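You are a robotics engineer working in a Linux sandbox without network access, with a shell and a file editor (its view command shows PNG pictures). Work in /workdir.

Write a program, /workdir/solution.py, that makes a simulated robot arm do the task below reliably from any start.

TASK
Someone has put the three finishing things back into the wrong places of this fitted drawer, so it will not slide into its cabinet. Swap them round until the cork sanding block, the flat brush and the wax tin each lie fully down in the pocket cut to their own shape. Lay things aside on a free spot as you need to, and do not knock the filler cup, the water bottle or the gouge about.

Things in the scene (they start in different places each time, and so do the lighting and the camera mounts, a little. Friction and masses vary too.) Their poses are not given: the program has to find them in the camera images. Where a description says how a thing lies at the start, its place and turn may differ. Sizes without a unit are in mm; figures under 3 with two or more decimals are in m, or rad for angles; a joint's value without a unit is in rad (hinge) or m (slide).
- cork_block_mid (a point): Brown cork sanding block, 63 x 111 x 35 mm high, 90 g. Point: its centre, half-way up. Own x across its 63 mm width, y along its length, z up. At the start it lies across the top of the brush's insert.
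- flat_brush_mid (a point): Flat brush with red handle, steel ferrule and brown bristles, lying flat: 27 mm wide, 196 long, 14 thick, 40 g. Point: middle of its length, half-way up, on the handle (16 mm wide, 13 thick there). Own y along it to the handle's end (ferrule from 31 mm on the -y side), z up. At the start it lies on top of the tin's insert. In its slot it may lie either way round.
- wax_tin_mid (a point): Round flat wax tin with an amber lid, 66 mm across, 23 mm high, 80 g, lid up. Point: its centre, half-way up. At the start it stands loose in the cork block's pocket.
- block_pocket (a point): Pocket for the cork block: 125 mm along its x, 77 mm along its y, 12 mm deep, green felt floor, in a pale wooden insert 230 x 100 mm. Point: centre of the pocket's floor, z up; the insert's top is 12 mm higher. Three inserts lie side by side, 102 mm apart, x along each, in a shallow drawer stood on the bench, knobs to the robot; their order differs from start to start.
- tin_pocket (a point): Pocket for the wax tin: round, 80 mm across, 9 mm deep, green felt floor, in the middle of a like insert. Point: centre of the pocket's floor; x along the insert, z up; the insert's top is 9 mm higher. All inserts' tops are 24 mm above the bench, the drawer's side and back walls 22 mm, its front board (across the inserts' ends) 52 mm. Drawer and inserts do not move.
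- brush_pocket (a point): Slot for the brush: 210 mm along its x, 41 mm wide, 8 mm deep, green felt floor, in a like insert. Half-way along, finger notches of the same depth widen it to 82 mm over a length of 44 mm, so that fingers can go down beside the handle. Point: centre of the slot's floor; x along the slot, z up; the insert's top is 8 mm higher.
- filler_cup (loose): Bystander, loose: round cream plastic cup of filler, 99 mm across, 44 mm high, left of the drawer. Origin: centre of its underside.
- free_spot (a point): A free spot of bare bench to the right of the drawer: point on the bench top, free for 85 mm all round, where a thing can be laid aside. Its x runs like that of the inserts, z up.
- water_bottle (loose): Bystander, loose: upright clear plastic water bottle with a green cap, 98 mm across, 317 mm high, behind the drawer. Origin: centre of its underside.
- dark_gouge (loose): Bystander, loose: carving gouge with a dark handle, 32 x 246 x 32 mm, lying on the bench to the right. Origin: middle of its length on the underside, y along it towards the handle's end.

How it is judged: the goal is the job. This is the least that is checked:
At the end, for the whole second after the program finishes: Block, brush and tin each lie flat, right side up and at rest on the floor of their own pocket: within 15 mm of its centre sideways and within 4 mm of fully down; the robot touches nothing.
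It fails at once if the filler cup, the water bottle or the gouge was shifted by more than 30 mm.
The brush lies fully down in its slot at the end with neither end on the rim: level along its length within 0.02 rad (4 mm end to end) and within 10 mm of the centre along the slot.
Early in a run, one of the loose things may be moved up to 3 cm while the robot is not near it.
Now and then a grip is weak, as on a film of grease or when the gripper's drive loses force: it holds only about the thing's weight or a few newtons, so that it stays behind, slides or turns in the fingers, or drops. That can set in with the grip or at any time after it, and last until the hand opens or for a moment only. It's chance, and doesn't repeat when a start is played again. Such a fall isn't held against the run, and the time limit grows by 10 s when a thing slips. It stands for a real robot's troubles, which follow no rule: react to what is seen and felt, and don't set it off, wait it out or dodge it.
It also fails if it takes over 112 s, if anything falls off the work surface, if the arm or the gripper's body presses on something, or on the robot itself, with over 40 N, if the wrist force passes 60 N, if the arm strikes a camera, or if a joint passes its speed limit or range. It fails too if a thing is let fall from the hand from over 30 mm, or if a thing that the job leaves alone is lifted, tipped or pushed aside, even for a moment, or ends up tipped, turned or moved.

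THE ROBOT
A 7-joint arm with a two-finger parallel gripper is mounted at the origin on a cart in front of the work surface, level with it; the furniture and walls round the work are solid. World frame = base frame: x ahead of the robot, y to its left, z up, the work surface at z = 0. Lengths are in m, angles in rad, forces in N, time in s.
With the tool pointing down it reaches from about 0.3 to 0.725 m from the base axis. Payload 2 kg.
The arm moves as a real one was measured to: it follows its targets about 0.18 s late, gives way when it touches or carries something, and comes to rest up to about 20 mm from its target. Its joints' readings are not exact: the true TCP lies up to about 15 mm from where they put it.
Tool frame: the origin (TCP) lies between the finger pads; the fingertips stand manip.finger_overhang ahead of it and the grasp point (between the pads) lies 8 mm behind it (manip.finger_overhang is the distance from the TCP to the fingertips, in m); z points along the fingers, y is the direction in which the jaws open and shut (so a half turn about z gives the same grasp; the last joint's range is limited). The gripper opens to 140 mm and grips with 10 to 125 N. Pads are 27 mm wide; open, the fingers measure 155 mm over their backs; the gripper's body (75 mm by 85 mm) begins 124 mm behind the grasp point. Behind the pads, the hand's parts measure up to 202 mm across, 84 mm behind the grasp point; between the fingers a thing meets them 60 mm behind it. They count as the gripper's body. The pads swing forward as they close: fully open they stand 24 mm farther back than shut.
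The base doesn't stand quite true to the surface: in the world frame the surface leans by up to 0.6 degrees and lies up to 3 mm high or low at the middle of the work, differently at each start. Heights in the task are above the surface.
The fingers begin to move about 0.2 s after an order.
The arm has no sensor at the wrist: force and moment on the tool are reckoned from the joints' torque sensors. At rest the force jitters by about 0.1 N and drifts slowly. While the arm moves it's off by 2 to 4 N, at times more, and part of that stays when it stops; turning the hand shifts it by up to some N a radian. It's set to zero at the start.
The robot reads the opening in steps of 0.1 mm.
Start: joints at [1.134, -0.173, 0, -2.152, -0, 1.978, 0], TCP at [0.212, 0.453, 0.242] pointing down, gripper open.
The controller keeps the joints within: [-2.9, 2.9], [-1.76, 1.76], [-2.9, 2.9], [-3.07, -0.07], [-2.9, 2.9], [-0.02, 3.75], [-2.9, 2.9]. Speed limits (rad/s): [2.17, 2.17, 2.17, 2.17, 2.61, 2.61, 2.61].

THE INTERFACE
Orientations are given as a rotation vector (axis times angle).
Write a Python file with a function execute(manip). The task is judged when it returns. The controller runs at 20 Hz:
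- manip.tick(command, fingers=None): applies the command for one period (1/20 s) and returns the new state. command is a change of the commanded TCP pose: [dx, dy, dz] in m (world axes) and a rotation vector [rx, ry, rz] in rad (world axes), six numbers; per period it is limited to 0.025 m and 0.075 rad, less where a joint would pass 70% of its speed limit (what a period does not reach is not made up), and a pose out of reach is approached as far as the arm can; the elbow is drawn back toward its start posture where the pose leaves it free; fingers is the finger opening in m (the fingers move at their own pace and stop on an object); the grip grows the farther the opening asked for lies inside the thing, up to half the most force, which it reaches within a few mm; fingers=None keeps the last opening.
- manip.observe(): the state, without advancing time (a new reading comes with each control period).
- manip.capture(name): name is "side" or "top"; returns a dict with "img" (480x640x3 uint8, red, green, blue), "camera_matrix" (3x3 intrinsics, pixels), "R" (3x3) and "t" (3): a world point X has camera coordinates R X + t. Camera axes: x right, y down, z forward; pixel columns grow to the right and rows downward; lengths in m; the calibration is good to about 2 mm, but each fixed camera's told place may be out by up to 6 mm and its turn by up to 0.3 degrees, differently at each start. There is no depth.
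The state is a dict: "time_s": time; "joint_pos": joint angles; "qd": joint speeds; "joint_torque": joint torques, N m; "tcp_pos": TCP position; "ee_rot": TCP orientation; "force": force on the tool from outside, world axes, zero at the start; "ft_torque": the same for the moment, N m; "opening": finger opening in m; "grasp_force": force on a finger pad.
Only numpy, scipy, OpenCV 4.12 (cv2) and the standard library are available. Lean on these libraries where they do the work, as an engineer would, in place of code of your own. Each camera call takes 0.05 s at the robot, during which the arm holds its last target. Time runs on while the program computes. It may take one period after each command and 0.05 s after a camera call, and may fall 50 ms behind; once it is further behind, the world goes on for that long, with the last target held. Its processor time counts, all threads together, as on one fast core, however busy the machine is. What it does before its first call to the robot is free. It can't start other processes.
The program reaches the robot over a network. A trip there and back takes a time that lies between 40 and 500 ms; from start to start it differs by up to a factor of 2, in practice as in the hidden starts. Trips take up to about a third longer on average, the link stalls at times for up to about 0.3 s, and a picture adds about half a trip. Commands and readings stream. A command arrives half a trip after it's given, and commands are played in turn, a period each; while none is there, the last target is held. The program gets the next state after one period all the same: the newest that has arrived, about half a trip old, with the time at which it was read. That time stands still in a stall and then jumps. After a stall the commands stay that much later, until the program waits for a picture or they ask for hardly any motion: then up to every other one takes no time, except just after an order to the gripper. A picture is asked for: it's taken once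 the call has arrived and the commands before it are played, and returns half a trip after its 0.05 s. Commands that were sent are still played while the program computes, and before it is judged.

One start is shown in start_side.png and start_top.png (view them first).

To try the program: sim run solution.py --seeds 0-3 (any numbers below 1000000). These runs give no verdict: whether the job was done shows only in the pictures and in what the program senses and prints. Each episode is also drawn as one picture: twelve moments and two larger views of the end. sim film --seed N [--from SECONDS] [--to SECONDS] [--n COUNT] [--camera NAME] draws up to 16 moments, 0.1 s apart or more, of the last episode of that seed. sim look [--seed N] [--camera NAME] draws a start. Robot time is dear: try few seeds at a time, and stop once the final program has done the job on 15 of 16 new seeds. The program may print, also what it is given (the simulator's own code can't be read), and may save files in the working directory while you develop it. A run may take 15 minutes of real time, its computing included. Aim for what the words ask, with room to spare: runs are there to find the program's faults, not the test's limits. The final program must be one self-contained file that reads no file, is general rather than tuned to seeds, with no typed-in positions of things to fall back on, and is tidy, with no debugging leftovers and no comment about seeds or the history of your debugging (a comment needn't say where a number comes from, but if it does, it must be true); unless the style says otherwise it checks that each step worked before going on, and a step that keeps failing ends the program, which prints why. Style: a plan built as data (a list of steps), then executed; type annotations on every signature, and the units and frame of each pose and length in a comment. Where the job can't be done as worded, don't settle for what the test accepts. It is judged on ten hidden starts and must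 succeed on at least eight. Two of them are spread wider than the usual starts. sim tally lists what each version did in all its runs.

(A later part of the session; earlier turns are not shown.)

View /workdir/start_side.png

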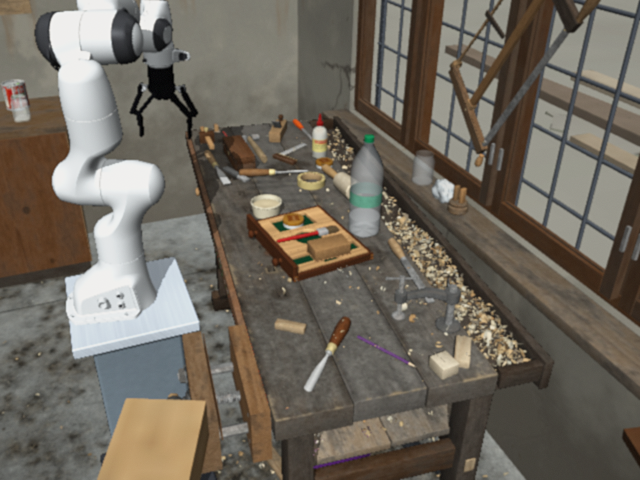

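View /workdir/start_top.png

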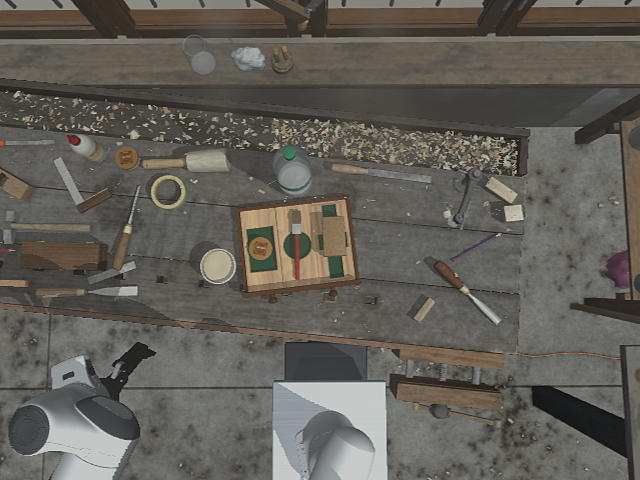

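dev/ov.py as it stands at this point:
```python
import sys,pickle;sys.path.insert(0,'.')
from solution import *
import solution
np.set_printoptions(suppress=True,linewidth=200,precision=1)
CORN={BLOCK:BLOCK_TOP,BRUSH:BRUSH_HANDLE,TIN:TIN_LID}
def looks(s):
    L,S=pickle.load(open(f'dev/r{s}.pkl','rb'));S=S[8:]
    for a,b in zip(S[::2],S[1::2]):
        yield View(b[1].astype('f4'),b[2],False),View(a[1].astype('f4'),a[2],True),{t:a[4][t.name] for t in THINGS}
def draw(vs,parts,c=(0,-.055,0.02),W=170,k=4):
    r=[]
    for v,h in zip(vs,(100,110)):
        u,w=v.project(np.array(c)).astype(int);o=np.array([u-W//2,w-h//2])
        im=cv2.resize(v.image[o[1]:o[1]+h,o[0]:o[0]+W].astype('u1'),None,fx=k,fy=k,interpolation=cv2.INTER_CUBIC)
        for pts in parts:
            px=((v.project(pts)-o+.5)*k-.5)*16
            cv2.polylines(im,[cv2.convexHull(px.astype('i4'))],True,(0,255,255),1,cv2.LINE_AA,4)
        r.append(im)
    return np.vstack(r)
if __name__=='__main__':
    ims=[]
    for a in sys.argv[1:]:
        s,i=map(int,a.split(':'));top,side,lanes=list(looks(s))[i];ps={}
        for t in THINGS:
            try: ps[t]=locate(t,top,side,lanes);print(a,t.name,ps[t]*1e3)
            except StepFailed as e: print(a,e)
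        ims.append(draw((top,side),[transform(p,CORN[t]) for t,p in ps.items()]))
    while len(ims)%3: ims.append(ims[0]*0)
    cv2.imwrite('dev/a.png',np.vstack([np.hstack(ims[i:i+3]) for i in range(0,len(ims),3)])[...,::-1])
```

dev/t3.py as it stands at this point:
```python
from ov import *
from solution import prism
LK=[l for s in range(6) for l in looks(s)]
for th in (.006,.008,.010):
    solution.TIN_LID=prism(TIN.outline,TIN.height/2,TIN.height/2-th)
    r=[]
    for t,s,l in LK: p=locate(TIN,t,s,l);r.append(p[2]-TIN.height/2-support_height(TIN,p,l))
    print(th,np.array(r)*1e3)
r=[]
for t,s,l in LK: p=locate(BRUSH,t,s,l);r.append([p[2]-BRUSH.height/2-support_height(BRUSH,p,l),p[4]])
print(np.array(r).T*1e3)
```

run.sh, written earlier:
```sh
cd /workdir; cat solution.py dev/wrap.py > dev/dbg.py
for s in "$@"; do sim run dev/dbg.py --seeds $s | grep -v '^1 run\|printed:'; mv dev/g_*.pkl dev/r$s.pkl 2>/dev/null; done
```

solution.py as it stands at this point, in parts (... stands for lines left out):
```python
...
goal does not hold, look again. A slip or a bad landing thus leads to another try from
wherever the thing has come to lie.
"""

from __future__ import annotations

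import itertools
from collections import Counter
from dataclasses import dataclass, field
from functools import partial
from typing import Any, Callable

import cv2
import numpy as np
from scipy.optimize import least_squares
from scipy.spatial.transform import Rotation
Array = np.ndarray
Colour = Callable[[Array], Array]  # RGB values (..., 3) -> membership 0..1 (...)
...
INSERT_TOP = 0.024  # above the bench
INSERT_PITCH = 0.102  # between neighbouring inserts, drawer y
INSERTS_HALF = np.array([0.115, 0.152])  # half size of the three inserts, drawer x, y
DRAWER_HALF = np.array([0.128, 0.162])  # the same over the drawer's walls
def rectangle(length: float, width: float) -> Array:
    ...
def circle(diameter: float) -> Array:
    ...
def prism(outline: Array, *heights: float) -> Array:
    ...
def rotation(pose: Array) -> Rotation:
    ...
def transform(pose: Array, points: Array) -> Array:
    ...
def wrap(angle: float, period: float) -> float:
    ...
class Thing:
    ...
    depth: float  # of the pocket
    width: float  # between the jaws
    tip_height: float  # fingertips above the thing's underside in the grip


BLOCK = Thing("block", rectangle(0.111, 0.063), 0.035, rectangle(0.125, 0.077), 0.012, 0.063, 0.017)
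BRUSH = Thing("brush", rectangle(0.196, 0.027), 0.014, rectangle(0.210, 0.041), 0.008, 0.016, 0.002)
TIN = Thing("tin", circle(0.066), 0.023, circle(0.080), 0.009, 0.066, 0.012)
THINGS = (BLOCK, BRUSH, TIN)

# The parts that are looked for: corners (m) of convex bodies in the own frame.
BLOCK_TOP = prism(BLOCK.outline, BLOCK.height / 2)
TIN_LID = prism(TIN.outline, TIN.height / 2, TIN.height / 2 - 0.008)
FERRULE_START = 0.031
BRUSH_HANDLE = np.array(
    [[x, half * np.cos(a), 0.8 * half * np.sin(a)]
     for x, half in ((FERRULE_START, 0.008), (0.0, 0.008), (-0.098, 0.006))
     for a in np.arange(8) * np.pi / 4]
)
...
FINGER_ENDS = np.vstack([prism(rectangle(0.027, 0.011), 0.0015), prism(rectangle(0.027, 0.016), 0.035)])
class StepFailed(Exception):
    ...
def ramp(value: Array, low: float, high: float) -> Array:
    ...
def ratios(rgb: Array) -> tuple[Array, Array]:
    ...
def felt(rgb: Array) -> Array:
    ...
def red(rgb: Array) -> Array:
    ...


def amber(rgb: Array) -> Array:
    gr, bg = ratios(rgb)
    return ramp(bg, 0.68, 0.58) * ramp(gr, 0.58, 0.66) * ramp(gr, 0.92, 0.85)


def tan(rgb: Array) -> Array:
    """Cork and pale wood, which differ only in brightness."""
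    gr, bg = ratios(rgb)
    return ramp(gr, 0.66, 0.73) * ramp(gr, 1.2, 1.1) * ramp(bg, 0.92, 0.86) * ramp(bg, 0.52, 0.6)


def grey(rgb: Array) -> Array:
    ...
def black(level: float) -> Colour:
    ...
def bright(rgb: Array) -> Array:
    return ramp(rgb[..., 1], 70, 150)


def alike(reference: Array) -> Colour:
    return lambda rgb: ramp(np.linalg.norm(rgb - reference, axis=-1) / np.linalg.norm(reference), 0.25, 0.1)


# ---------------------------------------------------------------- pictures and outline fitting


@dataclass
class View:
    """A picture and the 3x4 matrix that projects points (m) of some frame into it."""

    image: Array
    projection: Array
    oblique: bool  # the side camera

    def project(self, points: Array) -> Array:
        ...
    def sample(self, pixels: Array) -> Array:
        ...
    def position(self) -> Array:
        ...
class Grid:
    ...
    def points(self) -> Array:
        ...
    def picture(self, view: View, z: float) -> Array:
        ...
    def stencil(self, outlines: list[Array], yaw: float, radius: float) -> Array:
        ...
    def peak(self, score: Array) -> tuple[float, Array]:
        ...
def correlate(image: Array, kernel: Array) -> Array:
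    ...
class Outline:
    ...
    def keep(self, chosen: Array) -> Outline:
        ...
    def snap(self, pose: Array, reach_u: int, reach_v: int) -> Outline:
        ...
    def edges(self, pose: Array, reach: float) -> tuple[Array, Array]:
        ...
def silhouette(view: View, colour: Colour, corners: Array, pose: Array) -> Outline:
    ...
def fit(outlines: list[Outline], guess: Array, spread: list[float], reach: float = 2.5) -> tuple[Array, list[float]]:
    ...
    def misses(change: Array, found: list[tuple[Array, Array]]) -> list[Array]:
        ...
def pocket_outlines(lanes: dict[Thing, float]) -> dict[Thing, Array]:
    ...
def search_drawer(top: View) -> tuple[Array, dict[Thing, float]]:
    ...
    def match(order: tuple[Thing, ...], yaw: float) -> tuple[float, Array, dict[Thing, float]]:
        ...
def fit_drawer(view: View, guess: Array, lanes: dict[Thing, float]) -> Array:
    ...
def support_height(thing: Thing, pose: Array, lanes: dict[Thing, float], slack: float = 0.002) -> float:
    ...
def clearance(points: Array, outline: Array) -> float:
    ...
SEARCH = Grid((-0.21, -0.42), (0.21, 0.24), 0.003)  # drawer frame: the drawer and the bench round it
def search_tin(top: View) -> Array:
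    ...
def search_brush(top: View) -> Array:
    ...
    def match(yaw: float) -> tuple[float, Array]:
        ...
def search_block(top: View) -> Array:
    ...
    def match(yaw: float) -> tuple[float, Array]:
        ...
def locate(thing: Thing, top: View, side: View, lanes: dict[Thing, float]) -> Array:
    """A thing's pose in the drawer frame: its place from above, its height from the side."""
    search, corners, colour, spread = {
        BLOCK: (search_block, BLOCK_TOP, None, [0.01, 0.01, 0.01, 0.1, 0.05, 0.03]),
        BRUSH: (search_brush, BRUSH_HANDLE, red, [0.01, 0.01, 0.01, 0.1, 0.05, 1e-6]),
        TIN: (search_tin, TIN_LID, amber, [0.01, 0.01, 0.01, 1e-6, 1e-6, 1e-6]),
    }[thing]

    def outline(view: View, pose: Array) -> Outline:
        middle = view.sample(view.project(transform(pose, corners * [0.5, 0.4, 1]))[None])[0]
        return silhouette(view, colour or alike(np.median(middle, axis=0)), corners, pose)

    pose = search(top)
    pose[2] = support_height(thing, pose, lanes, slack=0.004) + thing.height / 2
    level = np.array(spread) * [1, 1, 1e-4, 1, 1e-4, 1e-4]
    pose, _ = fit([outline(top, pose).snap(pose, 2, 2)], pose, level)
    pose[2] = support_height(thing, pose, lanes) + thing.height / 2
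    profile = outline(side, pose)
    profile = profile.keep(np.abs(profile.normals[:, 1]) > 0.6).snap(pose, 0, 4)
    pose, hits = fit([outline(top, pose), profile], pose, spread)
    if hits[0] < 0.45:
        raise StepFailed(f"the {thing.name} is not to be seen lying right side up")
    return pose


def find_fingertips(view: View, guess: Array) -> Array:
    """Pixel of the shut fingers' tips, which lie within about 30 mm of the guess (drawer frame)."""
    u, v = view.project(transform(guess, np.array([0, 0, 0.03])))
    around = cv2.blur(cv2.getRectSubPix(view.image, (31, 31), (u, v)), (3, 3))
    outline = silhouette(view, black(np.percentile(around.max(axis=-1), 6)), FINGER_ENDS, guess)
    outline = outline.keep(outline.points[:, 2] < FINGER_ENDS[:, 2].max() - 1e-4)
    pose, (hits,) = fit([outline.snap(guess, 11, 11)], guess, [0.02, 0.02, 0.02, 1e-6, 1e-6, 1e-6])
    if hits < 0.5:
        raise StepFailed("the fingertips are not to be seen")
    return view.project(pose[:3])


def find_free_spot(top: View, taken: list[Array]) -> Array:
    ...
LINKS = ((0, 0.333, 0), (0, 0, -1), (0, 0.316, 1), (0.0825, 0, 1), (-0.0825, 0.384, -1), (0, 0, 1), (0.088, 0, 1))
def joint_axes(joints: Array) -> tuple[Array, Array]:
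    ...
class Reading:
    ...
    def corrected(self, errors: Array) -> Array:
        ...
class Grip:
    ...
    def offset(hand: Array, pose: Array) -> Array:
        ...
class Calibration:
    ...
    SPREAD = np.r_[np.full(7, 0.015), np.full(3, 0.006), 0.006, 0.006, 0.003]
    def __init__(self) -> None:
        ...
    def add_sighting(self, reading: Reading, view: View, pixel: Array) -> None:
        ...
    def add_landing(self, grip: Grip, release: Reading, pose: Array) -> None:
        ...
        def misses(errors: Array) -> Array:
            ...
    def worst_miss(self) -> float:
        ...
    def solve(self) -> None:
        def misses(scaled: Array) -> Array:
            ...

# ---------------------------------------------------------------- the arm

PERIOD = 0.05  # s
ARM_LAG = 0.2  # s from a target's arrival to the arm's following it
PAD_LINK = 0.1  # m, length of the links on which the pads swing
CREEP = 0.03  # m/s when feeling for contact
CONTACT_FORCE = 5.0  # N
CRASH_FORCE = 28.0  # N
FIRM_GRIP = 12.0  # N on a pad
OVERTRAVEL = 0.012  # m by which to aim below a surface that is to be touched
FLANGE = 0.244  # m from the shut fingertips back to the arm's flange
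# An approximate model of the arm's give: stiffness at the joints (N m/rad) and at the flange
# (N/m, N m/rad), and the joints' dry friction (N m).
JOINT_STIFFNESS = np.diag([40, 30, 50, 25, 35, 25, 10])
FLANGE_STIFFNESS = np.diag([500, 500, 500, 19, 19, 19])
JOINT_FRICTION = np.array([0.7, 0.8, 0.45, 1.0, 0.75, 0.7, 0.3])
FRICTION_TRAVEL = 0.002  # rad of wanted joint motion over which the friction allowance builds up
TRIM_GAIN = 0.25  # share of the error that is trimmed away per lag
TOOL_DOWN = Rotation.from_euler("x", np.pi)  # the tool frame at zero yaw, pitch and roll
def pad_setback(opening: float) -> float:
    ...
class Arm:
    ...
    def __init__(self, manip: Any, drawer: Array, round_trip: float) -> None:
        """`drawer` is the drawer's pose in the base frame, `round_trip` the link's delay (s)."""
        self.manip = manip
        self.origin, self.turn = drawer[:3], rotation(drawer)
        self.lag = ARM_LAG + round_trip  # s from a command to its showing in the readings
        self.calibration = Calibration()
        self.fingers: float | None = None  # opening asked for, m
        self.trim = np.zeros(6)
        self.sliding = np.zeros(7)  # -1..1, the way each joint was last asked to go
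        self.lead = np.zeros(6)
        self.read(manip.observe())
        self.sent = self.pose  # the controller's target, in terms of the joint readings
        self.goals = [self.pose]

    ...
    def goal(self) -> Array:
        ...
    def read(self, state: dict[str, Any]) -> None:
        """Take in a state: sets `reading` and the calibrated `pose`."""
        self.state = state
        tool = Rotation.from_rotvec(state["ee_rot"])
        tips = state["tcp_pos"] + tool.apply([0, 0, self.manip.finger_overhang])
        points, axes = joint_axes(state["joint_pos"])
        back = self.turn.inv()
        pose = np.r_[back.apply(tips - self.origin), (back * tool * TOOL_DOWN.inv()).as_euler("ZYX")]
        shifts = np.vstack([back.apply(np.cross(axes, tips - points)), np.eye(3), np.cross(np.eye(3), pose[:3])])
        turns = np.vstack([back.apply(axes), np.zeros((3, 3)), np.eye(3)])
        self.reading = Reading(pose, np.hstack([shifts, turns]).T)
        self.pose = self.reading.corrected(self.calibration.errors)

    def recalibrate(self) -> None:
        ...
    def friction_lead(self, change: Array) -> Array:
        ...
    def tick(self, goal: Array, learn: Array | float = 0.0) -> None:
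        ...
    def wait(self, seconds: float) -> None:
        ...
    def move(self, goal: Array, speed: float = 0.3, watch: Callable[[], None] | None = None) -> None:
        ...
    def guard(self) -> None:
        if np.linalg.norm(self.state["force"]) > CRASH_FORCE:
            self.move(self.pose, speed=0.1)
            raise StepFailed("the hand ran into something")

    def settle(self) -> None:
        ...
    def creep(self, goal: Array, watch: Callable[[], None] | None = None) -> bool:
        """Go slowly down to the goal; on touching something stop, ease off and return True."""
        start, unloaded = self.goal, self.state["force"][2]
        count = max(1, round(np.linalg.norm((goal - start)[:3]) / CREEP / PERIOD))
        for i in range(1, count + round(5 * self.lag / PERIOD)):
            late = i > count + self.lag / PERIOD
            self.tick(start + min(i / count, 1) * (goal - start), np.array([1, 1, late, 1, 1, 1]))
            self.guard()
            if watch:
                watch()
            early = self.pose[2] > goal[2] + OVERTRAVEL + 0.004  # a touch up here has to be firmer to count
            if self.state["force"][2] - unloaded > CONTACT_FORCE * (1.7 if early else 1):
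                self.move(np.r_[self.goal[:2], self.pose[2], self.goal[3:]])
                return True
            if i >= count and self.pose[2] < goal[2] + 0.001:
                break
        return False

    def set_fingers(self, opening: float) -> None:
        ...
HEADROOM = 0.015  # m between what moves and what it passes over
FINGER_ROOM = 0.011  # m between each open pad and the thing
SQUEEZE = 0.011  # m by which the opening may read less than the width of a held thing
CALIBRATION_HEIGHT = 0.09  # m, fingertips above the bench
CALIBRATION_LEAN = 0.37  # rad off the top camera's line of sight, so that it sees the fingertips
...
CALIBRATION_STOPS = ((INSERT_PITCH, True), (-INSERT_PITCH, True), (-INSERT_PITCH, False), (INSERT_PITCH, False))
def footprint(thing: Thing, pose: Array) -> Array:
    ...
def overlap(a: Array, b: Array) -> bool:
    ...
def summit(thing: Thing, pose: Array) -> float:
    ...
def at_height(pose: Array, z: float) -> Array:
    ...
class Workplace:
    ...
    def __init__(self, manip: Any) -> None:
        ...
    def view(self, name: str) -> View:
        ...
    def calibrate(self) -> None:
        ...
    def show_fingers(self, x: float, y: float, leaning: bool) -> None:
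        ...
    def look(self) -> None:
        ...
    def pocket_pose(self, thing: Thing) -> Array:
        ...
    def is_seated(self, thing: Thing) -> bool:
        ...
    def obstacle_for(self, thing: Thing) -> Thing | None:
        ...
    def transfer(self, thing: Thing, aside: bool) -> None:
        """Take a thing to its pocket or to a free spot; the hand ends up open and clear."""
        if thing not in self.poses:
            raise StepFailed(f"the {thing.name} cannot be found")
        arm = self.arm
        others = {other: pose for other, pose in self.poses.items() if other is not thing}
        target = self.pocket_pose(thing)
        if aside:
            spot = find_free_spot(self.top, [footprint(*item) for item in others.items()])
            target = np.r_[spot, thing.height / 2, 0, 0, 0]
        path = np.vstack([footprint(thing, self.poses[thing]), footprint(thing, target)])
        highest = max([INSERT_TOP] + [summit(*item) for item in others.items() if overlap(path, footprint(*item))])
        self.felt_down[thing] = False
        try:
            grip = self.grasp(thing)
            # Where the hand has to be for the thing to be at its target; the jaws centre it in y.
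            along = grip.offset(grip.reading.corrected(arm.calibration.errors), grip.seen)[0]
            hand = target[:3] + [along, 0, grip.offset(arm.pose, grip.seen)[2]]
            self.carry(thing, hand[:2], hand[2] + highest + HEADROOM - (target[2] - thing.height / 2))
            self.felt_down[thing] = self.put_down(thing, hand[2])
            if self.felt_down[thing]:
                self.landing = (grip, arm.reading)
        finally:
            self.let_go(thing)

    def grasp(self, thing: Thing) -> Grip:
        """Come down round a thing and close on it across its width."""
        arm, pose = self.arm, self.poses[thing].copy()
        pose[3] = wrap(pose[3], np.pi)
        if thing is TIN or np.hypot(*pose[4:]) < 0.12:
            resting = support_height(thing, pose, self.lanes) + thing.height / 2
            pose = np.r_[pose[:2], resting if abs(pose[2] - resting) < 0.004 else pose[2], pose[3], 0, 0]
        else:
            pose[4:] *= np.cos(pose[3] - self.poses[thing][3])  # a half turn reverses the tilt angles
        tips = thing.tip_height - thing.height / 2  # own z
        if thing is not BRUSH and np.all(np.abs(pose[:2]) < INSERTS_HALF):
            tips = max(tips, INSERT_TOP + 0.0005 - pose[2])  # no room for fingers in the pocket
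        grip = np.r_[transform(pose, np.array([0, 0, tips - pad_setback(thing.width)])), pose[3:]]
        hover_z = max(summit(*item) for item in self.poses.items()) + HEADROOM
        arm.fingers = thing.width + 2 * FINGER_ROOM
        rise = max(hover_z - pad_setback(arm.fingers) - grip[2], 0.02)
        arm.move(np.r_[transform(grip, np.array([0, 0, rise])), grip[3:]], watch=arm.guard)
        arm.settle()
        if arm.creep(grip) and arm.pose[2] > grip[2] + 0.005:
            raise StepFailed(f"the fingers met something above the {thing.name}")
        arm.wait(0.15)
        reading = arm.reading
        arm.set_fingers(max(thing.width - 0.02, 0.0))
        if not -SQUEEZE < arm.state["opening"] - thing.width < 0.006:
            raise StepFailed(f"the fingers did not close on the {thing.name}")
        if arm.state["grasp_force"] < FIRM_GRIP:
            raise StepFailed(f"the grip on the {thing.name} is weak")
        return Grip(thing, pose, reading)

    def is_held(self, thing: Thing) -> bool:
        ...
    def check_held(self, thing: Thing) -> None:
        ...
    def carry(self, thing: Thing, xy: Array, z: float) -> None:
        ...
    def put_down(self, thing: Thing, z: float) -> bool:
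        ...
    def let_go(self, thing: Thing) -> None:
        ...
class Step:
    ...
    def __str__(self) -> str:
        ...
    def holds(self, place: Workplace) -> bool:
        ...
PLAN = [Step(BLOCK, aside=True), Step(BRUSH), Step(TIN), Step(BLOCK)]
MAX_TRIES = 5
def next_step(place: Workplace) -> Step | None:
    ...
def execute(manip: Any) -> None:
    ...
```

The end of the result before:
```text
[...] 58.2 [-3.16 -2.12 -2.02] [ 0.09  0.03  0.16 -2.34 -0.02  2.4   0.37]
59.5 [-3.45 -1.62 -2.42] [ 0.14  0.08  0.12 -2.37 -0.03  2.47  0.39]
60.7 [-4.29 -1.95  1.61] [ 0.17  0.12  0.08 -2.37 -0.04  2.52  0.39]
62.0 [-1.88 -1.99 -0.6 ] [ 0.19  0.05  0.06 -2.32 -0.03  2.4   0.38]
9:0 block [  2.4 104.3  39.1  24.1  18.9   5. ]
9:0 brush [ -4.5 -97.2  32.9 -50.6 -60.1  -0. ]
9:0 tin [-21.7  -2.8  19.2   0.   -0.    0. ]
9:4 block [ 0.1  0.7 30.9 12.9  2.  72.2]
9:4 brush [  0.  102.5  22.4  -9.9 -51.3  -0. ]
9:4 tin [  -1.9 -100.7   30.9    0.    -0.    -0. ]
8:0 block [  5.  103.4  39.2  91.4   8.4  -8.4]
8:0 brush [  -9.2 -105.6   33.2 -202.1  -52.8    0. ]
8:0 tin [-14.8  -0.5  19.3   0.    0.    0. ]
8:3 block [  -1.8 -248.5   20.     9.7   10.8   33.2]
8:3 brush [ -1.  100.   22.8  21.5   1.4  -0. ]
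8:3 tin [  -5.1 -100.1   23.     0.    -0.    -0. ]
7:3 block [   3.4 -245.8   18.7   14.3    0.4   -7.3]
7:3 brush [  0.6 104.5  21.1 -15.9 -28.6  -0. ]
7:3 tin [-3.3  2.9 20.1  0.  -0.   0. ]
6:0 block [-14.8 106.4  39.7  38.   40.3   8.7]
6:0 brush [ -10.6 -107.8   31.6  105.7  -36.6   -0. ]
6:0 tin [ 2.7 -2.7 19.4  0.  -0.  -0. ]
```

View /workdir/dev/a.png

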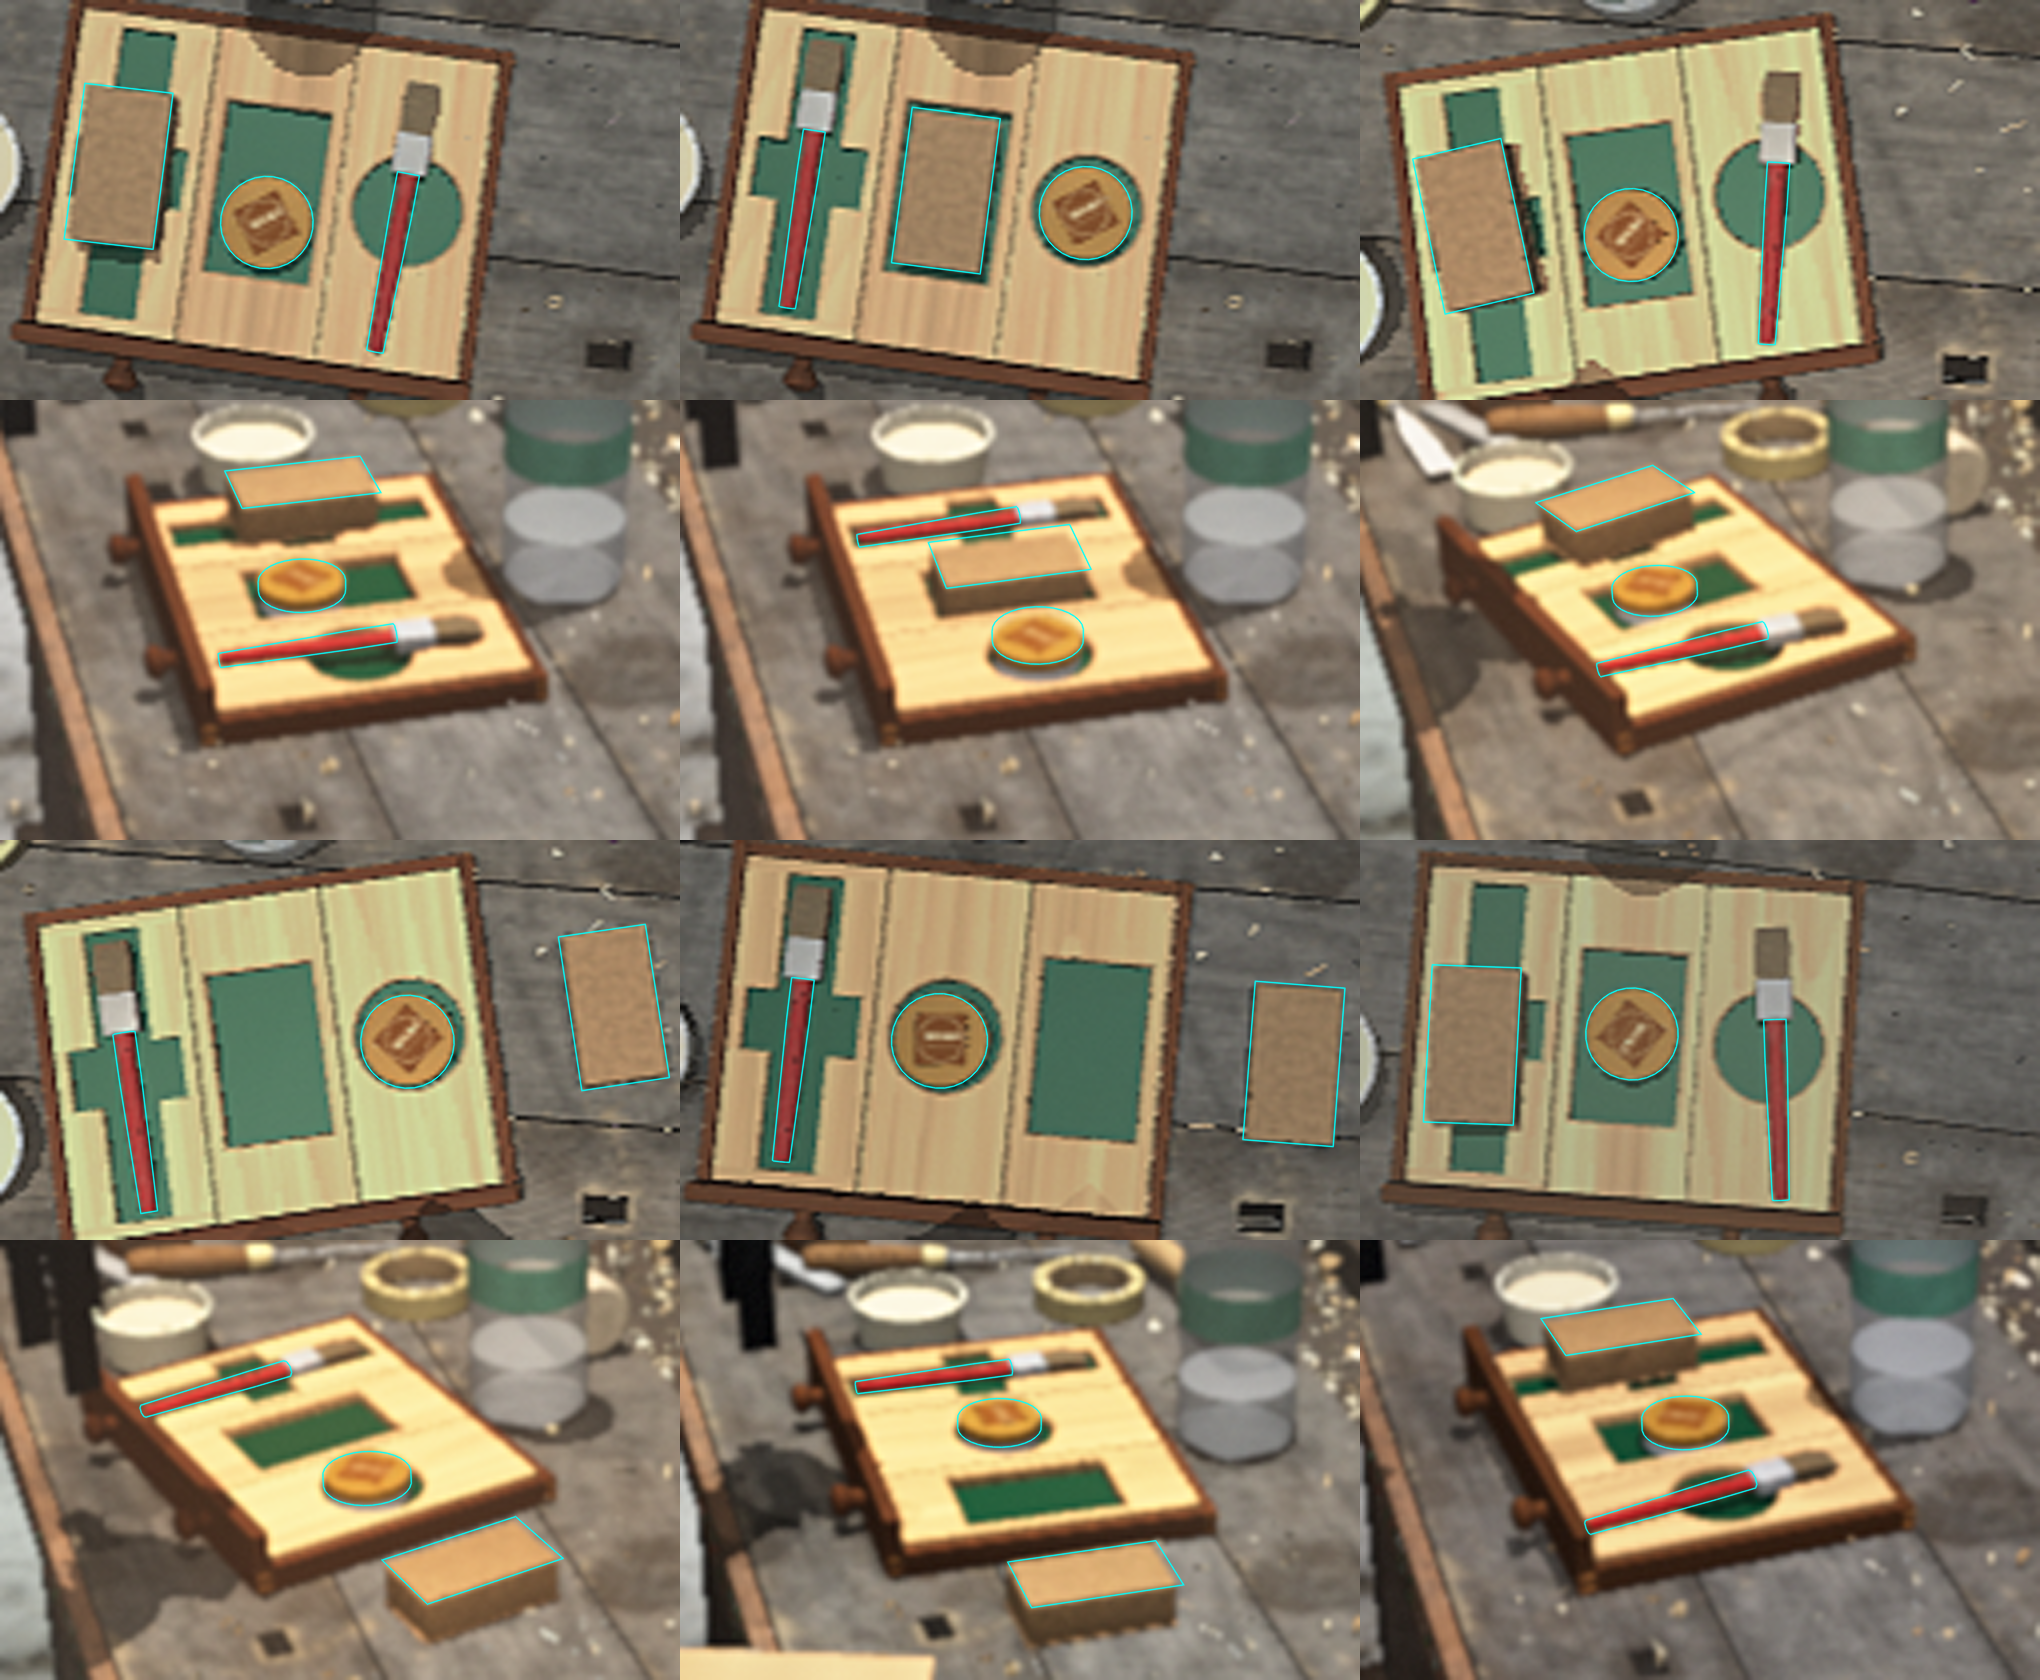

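```bash
cd /workdir; cat > dev/t4.py <<'E'
from ov import *
for s,i in((9,0),(9,4),(7,3),(4,3),(0,0)):
    t,v,l=list(looks(s))[i];p=locate(TIN,t,v,l);z=support_height(TIN,p,l)+.023
    c=v.project(np.r_[p[:2],z]);px=c+np.c_[np.full(22,0.),np.arange(-10,12)];rgb=v.sample(px[None])[0];gr,bg=ratios(rgb)
    print(s,i);print(np.array([np.arange(-10,12),rgb[:,0],gr*100,bg*100]).astype(int))
    c=t.project(np.r_[p[:2],z]+[0,.028,0]);rgb=t.sample(c[None,None])[0,0];print(rgb,ratios(rgb))
E
python3 dev/t4.py
```

```text
9 0
[[-10  -9  -8  -7  -6  -5  -4  -3  -2  -1   0   1   2   3   4   5   6   7   8   9  10  11]
 [ 91  84 129 209 245 239 222 205 200 208 214 208 197 196 209 217 192 141 120 165 226 246]
 [ 81  89  83  80  82  81  73  65  62  65  68  66  61  60  65  69  70  69  74  78  81  84]
 [ 69  69  66  66  67  63  54  47  47  51  54  53  49  45  42  42  43  45  58  72  73  70]]
[175.6 133.4  77.5] (np.float32(0.76219434), np.float32(0.58754706))
9 4
[[-10  -9  -8  -7  -6  -5  -4  -3  -2  -1   0   1   2   3   4   5   6   7   8   9  10  11]
 [100 100 133 203 243 236 217 201 202 213 217 206 195 194 204 216 202 153 116 114 135 182]
 [ 75  74  74  76  79  77  68  62  63  67  69  64  60  59  64  69  70  68  70  82  92  87]
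 [ 70  69  67  66  64  57  49  45  49  54  55  52  48  45  43  42  42  43  54  80  94  88]]
[178.8 135.9  79.5] (np.float32(0.7628133), np.float32(0.5912387))
7 3
[[-10  -9  -8  -7  -6  -5  -4  -3  -2  -1   0   1   2   3   4   5   6   7   8   9  10  11]
 [171 107  53  37  53 139 229 231 207 204 213 213 206 208 226 223 182 126  94 104 166 240]
 [ 28  34  96 210 182  99  82  77  69  68  70  69  67  67  71  73  71  69  76  90  87  84]
 [ 91  83  67  63  64  65  64  56  48  51  54  54  51  46  42  41  40  43  65  89  83  72]]
[139.4 116.   72.2] (np.float32(0.8344984), np.float32(0.6291676))
4 3
[[-10  -9  -8  -7  -6  -5  -4  -3  -2  -1   0   1   2   3   4   5   6   7   8   9  10  11]
 [ 41  55 134 213 219 200 178 169 171 179 194 201 189 176 171 190 199 166 120 103 112 131]
 [189 157  95  81  77  71  63  58  58  63  69  71  66  60  60  67  71  69  68  72  88  95]
 [ 64  63  64  64  60  49  41  42  45  49  54  57  54  48  43  40  40  41  42  58  85  93]]
[189.8 146.6  82.8] (np.float32(0.7744762), np.float32(0.5707759))
0 0
[[-10  -9  -8  -7  -6  -5  -4  -3  -2  -1   0   1   2   3   4   5   6   7   8   9  10  11]
 [ 20  20  64 155 209 213 202 183 167 174 182 173 162 171 190 201 191 173 181 193 196 195]
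 [301 350 141  87  80  76  72  65  60  63  67  62  58  62  69  72  71  73  76  78  78  77]
 [ 66  65  66  68  68  57  44  41  41  50  54  49  42  41  41  41  42  52  64  67  67  67]]
[170.  132.   78.7] (np.float32(0.7790095), np.float32(0.60258955))
```

```bash
cd /workdir; cat > dev/t3.py <<'E'
from ov import *
from solution import prism
LK=[l for s in range(10) for l in looks(s)]
am=solution.amber
for nm,f in(('amber',am),('bright',lambda c:am(c)*ramp(c[...,0],90,150))):
  solution.amber=f
  for th in (0.0,.002,.004,.006):
    solution.TIN_LID=prism(TIN.outline,TIN.height/2,TIN.height/2-th)
    r=[]
    for t,s,l in LK: p=locate(TIN,t,s,l);r.append(p[2]-TIN.height/2-support_height(TIN,p,l))
    r=np.array(r)*1e3;print(nm,th,np.percentile(r,[0,10,50,90,100]))
E
python3 dev/t3.py
```

```text
amber 0.0 [-5.2 -4.5 -3.7 -2.6 -0.1]
amber 0.002 [-7.6 -3.6 -2.6 -1.6  1.6]
amber 0.004 [-5.  -4.6 -1.5  0.5  2.5]
amber 0.006 [-5.3 -5.2 -2.6  1.8  3.9]
bright 0.0 [-5.  -3.8 -2.9 -1.9 -0. ]
bright 0.002 [-4.1 -3.2 -1.3 -0.4  1.8]
bright 0.004 [-5.2 -4.2 -0.   1.7  2.9]
bright 0.006 [-5.3 -4.9  1.5  3.6  4.2]
```

```bash
cd /workdir; cat > dev/ed.py <<'E'
s=open('solution.py').read()
def R(a,b):
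    global s
    assert s.count(a)==1,(s.count(a),a)
    s=s.replace(a,b)
def B(a,z,b):
    global s
    i=s.index(a);j=s.index(z,i);s=s[:i]+b+s[j:]
def W(): open('solution.py','w').write(s)
E
cat dev/ed.py - <<'E' | python3 -
R("TIN.height / 2 - 0.008","TIN.height / 2 - 0.002")
R('''def tan(rgb''','''def lit_amber(rgb: Array) -> Array:
    """The top of the tin's lid, without its darker skirt."""
    return amber(rgb) * ramp(rgb[..., 0], 90, 150)


def tan(rgb''')
B("    search, corners, colour, spread = {","    pose = search(top)",'''    # The search, the part to fit, its colour from above and from the side, and the pose's spread.
    search, corners, colours, spread = {
        BLOCK: (search_block, BLOCK_TOP, None, [0.01, 0.01, 0.01, 0.1, 0.05, 0.03]),
        BRUSH: (search_brush, BRUSH_HANDLE, (red, red), [0.01, 0.01, 0.01, 0.1, 0.05, FIXED]),
        TIN: (search_tin, TIN_LID, (amber, lit_amber), [0.01, 0.01, 0.01, FIXED, FIXED, FIXED]),
    }[thing]

    def outline(view: View, pose: Array) -> Outline:
        if colours:
            return silhouette(view, colours[view.oblique], corners, pose)
        middle = view.sample(view.project(transform(pose, corners * [0.5, 0.4, 1]))[None])[0]
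        return silhouette(view, alike(np.median(middle, axis=0)), corners, pose)

''')
R("[0.02, 0.02, 0.02, 1e-6, 1e-6, 1e-6]","[0.02, 0.02, 0.02, FIXED, FIXED, FIXED]")
R("else 1e-6","else FIXED")
R("    level = np.array(spread) * [1, 1, 1e-4, 1, 1e-4, 1e-4]\n","    level = [*spread[:2], FIXED, spread[3], FIXED, FIXED]\n")
R("outline fitting\n\n","outline fitting\n\nFIXED = 1e-6  # the spread of a pose's number that a fit is not to change\n\n")
R("0.066, 0.012)","0.066, 0.011)")
R('''        self.state = state
''','''        if not self.forces or state["time_s"] > self.state["time_s"]:
            self.forces.append(state["force"])
        self.state = state
        self.force = np.median(self.forces, axis=0)  # N, base axes, without the spike of a touchdown
''')
R("sets `reading` and the calibrated `pose`","sets `force`, `reading` and the calibrated `pose`")
R("        self.lead = np.zeros(6)\n","        self.lead = np.zeros(6)\n        self.forces: deque[Array] = deque(maxlen=3)\n")
R("import Counter","import Counter, deque")
R('np.linalg.norm(self.state["force"])','np.linalg.norm(self.force)')
R('self.goal, self.state["force"][2]','self.goal, self.force[2]')
R('self.state["force"][2] - unloaded','self.force[2] - unloaded')
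R("CONTACT_FORCE = 5.0","CONTACT_FORCE = 4.5")
R("(1.7 if early else 1)","(1.8 if early else 1)")
B("            along = grip.offset","            self.carry",'''            hand = target[:3] + grip.offset(grip.reading.corrected(arm.calibration.errors), grip.seen) * [1, 0, 1]
''')
R("        reading = arm.reading\n","        before = arm.reading.pose\n")
R("        return Grip(thing, pose, reading)","        # Closing jolts the hand by a millimetre or two, part of it after the pads have met the thing.\n        return Grip(thing, pose, Reading((before + arm.reading.pose) / 2, arm.reading.sensitivity))")
B("            resting = support_height","        else:\n            pose[4:]",'''            support = support_height(thing, pose, self.lanes)
            above = pose[2] - thing.height / 2 - support
            sunk = above < -0.0045 and support == INSERT_TOP  # partly into a pocket
            if above < 0.0045 and not sunk:
                pose[2] -= above
            pose[4:] = 0
''')
W()
E
bash dev/run.sh 10 11 12 13 14 15
```

```text
seed 10: ran (61.93 s, 1.95 s of it while the program computed)
  peaks (forces smoothed over 0.04 s; joint_speed as a share of its limit): {'wrist_N': 9.41, 'joint_speed': 0.4}
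       drawer [482.7 178.9   0. ] lag 0.26 err [  1.4   7.3   2.6  -2.9  10.  -26.    0.    1.2   2.2  -1.   -2.8  -0.3  -0.1] res [ 1.6 -0.2 -0.3  1.7  1.6  0.2 -0.4  1.9  0.3  0.   0.1 -0.1]
       look block [-17.5 106.6  12.2 103.7  54.   12.2] | brush [  -4.4 -193.9    8.3  -71.3  -19.5   -0. ] | tin [-10.2 103.2  -6.8  -0.   -0.    0. ]
     10.7 s: block aside
       grasp err [-1.7 -1.  -3.   2.   0.4 -2.6] open 61.4 F 42
       put goal [  -0.8 -248. ] dz 0.2 err [ 0.1  0.6 -0.   0.9 -1.6  1.9] F 63
       look block [   2.1 -246.5  -11.   -29.8   -1.6   11. ]
     24.9 s: brush into its pocket
       grasp err [ 0.1 -1.7  0.8 -0.1 -2.1 -0.8] open 10.0 F 64
       put goal [ -0.6 102. ] dz 0.3 err [ 1.1 -0.9 -0.1  2.1 -8.3 -2.3] F 64
       look brush [  1.   -0.    0.4  11.6 -22.2  -0. ]
     36.7 s: tin into its pocket
       grasp err [ 0.4  0.8  2.7  0.7 -1.4  2.9] open 60.1 F 66
       put goal [  -1.1 -102. ] dz 0.2 err [ 0.4  1.8 -0.   0.9 -4.5  5.7] F 67
       look tin [-0.4  0.2 -4.5 -0.  -0.   0. ]
     47.3 s: block into its pocket
       grasp err [-0.6  0.5  1.4 -0.4 -1.7  0.6] open 59.9 F 63
       put goal [-1.5  0. ] dz 0.4 err [ 0.5 -0.4 -0.1 -0.8 -5.8 -0.9] F 63
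       look block [ -0.6  -0.1  -0.2 -24.   28.4  -5.9]
    All three things lie in their pockets.
seed 10 drawn, picture: /workdir/pics/film_35_10.png
seed 11: ran (67.03 s, 1.83 s of it while the program computed)
  peaks (forces smoothed over 0.04 s; joint_speed as a share of its limit): {'wrist_N': 9.98, 'joint_speed': 0.43}
       drawer [475.8  95.2   0. ] lag 0.26 err [ -0.8   8.7   1.7  -1.3  17.3 -24.2  -0.   -6.4   0.5   3.9  -1.1   0.3  -0.2] res [-0.2  1.1 -0.1 -0.1  1.  -0.2 -0.5  2.4  0.8  0.2  0.1 -1.2]
       look block [ -7.5  99.1  11.7 -80.6  25.2  -4.4] | brush [  -7.2 -206.6    9.3  160.3  -25.6    0. ] | tin [ 7.1 99.4 -6.5  0.  -0.   0. ]
     10.3 s: block aside
       grasp err [-1.1 -0.9 -2.   0.9 -0.  -1.9] open 60.1 F 63
       put goal [ -12.2 -248. ] dz 1.5 err [ 0.3  1.  -0.2  0.7 -2.9  2.6] F 64
       look block [ -11.  -247.8   -9.8   15.8   14.2  -19.1]
     24.3 s: brush into its pocket
       grasp err [-1.1 -0.1  0.6  2.1  1.  -0.6] open 10.1 F 64
       put goal [ -1.6 102. ] dz -1.2 err [ 1.2  0.1 -0.  -1.3 -6.5  0.7] F 64
       look brush [  0.9   0.1  -0.6 -10.4 -19.3  -0. ]
     37.2 s: tin into its pocket
       grasp err [ 1.3  0.3  2.5  1.  -2.8  1.5] open 60.2 F 65
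       put goal [  -0.6 -102. ] dz 0.8 err [  2.2   2.1  -0.    2.1 -10.    2.6] F 66
       look tin [ 0.2 -0.6 -3.6  0.  -0.   0. ]
     48.9 s: block into its pocket
       grasp err [ 1.  -3.5  1.8 16.1  0.9 -9.6] open 59.9 F 63
       put goal [-0.5  0. ] dz -1.5 err [ 0.2  1.1 -0.1 -0.  -2.6  1.3] F 63
       look block [  2.5   1.1  -0.3 -35.8  21.3 -28.1]
    All three things lie in their pockets.
seed 11 drawn, picture: /workdir/pics/film_36_11.png
seed 12: ran (62.61 s, 1.88 s of it while the program computed)
  peaks (forces smoothed over 0.04 s; joint_speed as a share of its limit): {'wrist_N': 10.69, 'joint_speed': 0.51}
       drawer [520.2 140.7   0. ] lag 0.24 err [ -0.4   3.3  -0.2  -4.   20.6 -20.7   0.    1.8   4.2  -2.1   4.4   0.3  -0.5] res [ 0.9  1.  -0.4  0.3 -0.9 -0.9  0.3  0.2  1.7  0.2 -0.6 -0.3]
       look block [ -16.5 -106.5   11.2   50.5    5.3  -15.6] | brush [ 13.  195.2   7.2 114.4 -24.3  -0. ] | tin [  10.4 -101.6   -7.6    0.     0.     0. ]
     10.1 s: block aside
       grasp err [-1.6  0.9 -1.3  0.4  1.3  1.6] open 59.9 F 63
       put goal [  -1. -248.] dz 0.9 err [ 0.1  1.5 -0.1 -0.8 -4.   4.9] F 63
       look block [  -0.6 -244.3  -10.3    1.5   12.    66.4]
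     22.0 s: brush into its pocket
       grasp err [-1.4  0.3  1.4 -8.3  0.5  1.4] open 9.9 F 64
       put goal [  -1.7 -102. ] dz -0.2 err [-0.1  0.7  0.  -0.4 -2.1  3.3] F 65
       look brush [  1.4   0.6   0.1  11.8 -35.7   0. ]
     34.1 s: tin into its pocket
       grasp err [ 3.2 -0.5  2.2  0.3 -2.9 -0.3] open 60.4 F 65
       put goal [  2.4 102. ] dz -0.1 err [ 0.3 -2.4  0.  -1.8 -4.9 -2.6] F 65
       look tin [ 0.9 -1.7 -1.7  0.   0.  -0. ]
     46.3 s: block into its pocket
       grasp err [ 1.3  1.4  1.3 -0.9 -4.1  6.2] open 59.8 F 60
       put goal [-0.2  0. ] dz 0.6 err [ 0.4 -0.9 -0.1 -0.4 -3.4 -3.5] F 64
       look block [ 4.6  0.3 -1.5  5.3  1.3 -9.4]
    All three things lie in their pockets.
seed 12 drawn, picture: /workdir/pics/film_37_12.png
seed 13: ran (60.86 s, 1.93 s of it while the program computed)
  peaks (forces smoothed over 0.04 s; joint_speed as a share of its limit): {'wrist_N': 7.96, 'joint_speed': 0.46}
       drawer [506.1 158.4   0. ] lag 0.25 err [  8.    3.3   2.   -3.3   9.1 -32.9   0.    8.8   1.7  -2.6  -1.1   0.7   0.4] res [ 3.2  0.8 -0.6  1.1  0.1 -1.6  0.2  0.4  0.   1.7 -0.1 -0.9]
       look block [  15.5 -204.1   11.7   68.1    3.8   -2.8] | brush [ 15.2 102.8   6.9 195.1 -27.4  -0. ] | tin [-23.2 103.   -4.4   0.   -0.    0. ]
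     10.0 s: block aside
       grasp err [ 0.1  0.7 -0.5  0.6 -3.1  1.6] open 59.7 F 63
       put goal [  -0. -248.] dz -0.4 err [ 0.3 -0.1 -0.1 -1.9 -3.5  0.2] F 64
       look block [   2.1 -352.   -10.8    7.     4.    33.5]
     22.9 s: brush into its pocket
       grasp err [-1.1 -0.1 -0.   4.9 -0.6 -2.9] open 10.7 F 52
       put goal [  -1.5 -102. ] dz -0.5 err [ 0.9 -0.4 -0.1 -3.1 -7.1  2.6] F 65
       look brush [  0.3  -0.9  -0.2   2.2 -30.4  -0. ]
     33.6 s: tin into its pocket
       grasp err [-1.3 -1.   0.4 -2.3 -1.2 -2.6] open 60.3 F 66
       put goal [-1.8  0. ] dz -0.1 err [ 0.2  1.3 -0.   1.8 -6.5  1.7] F 66
       look tin [ 0.   0.5 -0.9  0.   0.  -0. ]
     44.5 s: block into its pocket
       grasp err [ 2.9  1.   1.9 -1.9 -3.6  4.7] open 59.6 F 63
       put goal [  2.3 102. ] dz 0.0 err [ 1.9 -1.2 -0.   1.9 -9.4 -5.1] F 63
       look block [ 5.3  2.8 -2.7  2.7  1.4 -1.2]
    All three things lie in their pockets.
seed 13 drawn, picture: /workdir/pics/film_38_13.png
seed 14: ran (69.47 s, 2.14 s of it while the program computed)
  peaks (forces smoothed over 0.04 s; joint_speed as a share of its limit): {'wrist_N': 10.37, 'joint_speed': 0.41}
       drawer [475.6  65.9   0. ] lag 0.24 err [  2.6   5.2   5.7   1.6  11.9 -25.    0.   -2.6   3.4  -1.3   1.9  -0.1  -0.3] res [ 0.9  0.6 -0.4  1.6  0.4  0.  -0.1  0.6  0.3 -0.3  0.5 -0.3]
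       look block [  24.1 -199.6   12.    83.6   -5.9   -7.1] | brush [  -7.7  108.3    8.5 -140.2  -49.     0. ] | tin [-22.3 105.8  -4.7  -0.   -0.    0. ]
     10.1 s: block aside
       grasp err [-0.9  0.9 -0.8  0.1 -0.4  1.8] open 59.9 F 63
       put goal [  -0.4 -251. ] dz 0.0 err [ 0.1  1.3 -0.  -0.1 -3.   3.3] F 63
       look block [   0.9 -351.8  -12.4   -0.3    0.3   -8.9]
     22.6 s: brush into its pocket
       grasp err [-1.2  0.3  0.7  2.6  1.2 -0.6] open 10.0 F 64
       put goal [  -1.6 -102. ] dz 0.3 err [-0.8  0.6 -0.  -0.  -2.3  0.8] F 65
       look brush [ -0.5   0.5  -0.2   3.3 -46.6   0. ]
     34.6 s: tin into its pocket
       grasp err [ 0.1 -1.   2.1  4.  -4.6 -2.1] open 60.1 F 66
    the tin slipped out of the fingers
       look tin [-20.5 105.8  -4.5  -0.   -0.    0. ]
     41.3 s: tin into its pocket
       grasp err [-0.4 -1.4  1.6  1.  -2.  -1.3] open 60.1 F 66
       put goal [-1.6  0. ] dz 0.8 err [ 1.3 -0.5 -0.  -1.7 -6.9 -0. ] F 67
       look tin [ 0.3 -0.8 -1.4 -0.   0.  -0. ]
     51.9 s: block into its pocket
       grasp err [ -0.2  -1.7   1.8  -1.2   3.  -10.6] open 59.7 F 63
       put goal [ -1. 102.] dz -0.6 err [-0.3 -0.1 -0.1 -2.2 -2.2 -0.6] F 64
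       look block [  1.8  -0.5  -0.9  16.5   3.9 -13.2]
    All three things lie in their pockets.
seed 14 drawn, picture: /workdir/pics/film_39_14.png
seed 15: ran (60.97 s, 1.85 s of it while the program computed)
  peaks (forces smoothed over 0.04 s; joint_speed as a share of its limit): {'wrist_N': 9.45, 'joint_speed': 0.43}
       drawer [516.8 246.5   0. ] lag 0.25 err [  5.5  11.9   4.   -7.3   7.1 -22.7   0.    3.7   0.4   6.3  -7.1   0.1   0.5] res [ 0.7 -0.3 -1.   0.6  0.7  0.7  0.3  1.   0.1 -0.1  0.3 -0.2]
       look block [  2.4 -96.8  11.5  54.   -6.   12.5] | brush [ -0.2 213.9   5.3 120.2  -5.3  -0. ] | tin [  -5.  -101.9   -0.2   -0.     0.    -0. ]
     10.4 s: block aside
       grasp err [-1.6 -0.1 -1.1  1.5  0.6 -0.5] open 60.1 F 63
       put goal [   8.1 -248. ] dz 0.2 err [-0.2 -0.1 -0.   2.  -1.3 -0.7] F 63
       look block [  10.  -247.4  -12.3   46.5   17.7    1.5]
     21.4 s: brush into its pocket
       grasp err [-0.7  0.2  2.  -5.2 -0.9  1.9] open 9.9 F 64
       put goal [  -0.9 -102. ] dz 0.4 err [ 0.2  0.1 -0.1  0.7 -3.1  1.8] F 65
       look brush [  2.2   1.9   0.2 -39.3  17.6  -0. ]
     33.4 s: tin into its pocket
       grasp err [ 2.   1.4  0.8  3.1 -1.5 -0.8] open 61.0 F 65
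       put goal [  1.3 102. ] dz 0.2 err [-1.  -1.4 -0.  -2.1 -1.4  2. ] F 65
       look tin [ 0.4  2.6 -1.7 -0.  -0.   0. ]
     46.0 s: block into its pocket
       grasp err [-1.   0.2  1.4 -1.4  0.1  0.9] open 59.7 F 63
       put goal [-1.5  0. ] dz 0.3 err [-0.2 -0.9 -0.1 -1.5 -3.1 -1.9] F 63
       look block [ 1.3  1.8 -1.4 -8.6 18.5 12.8]
    All three things lie in their pockets.
seed 15 drawn, picture: /workdir/pics/film_40_15.png
```

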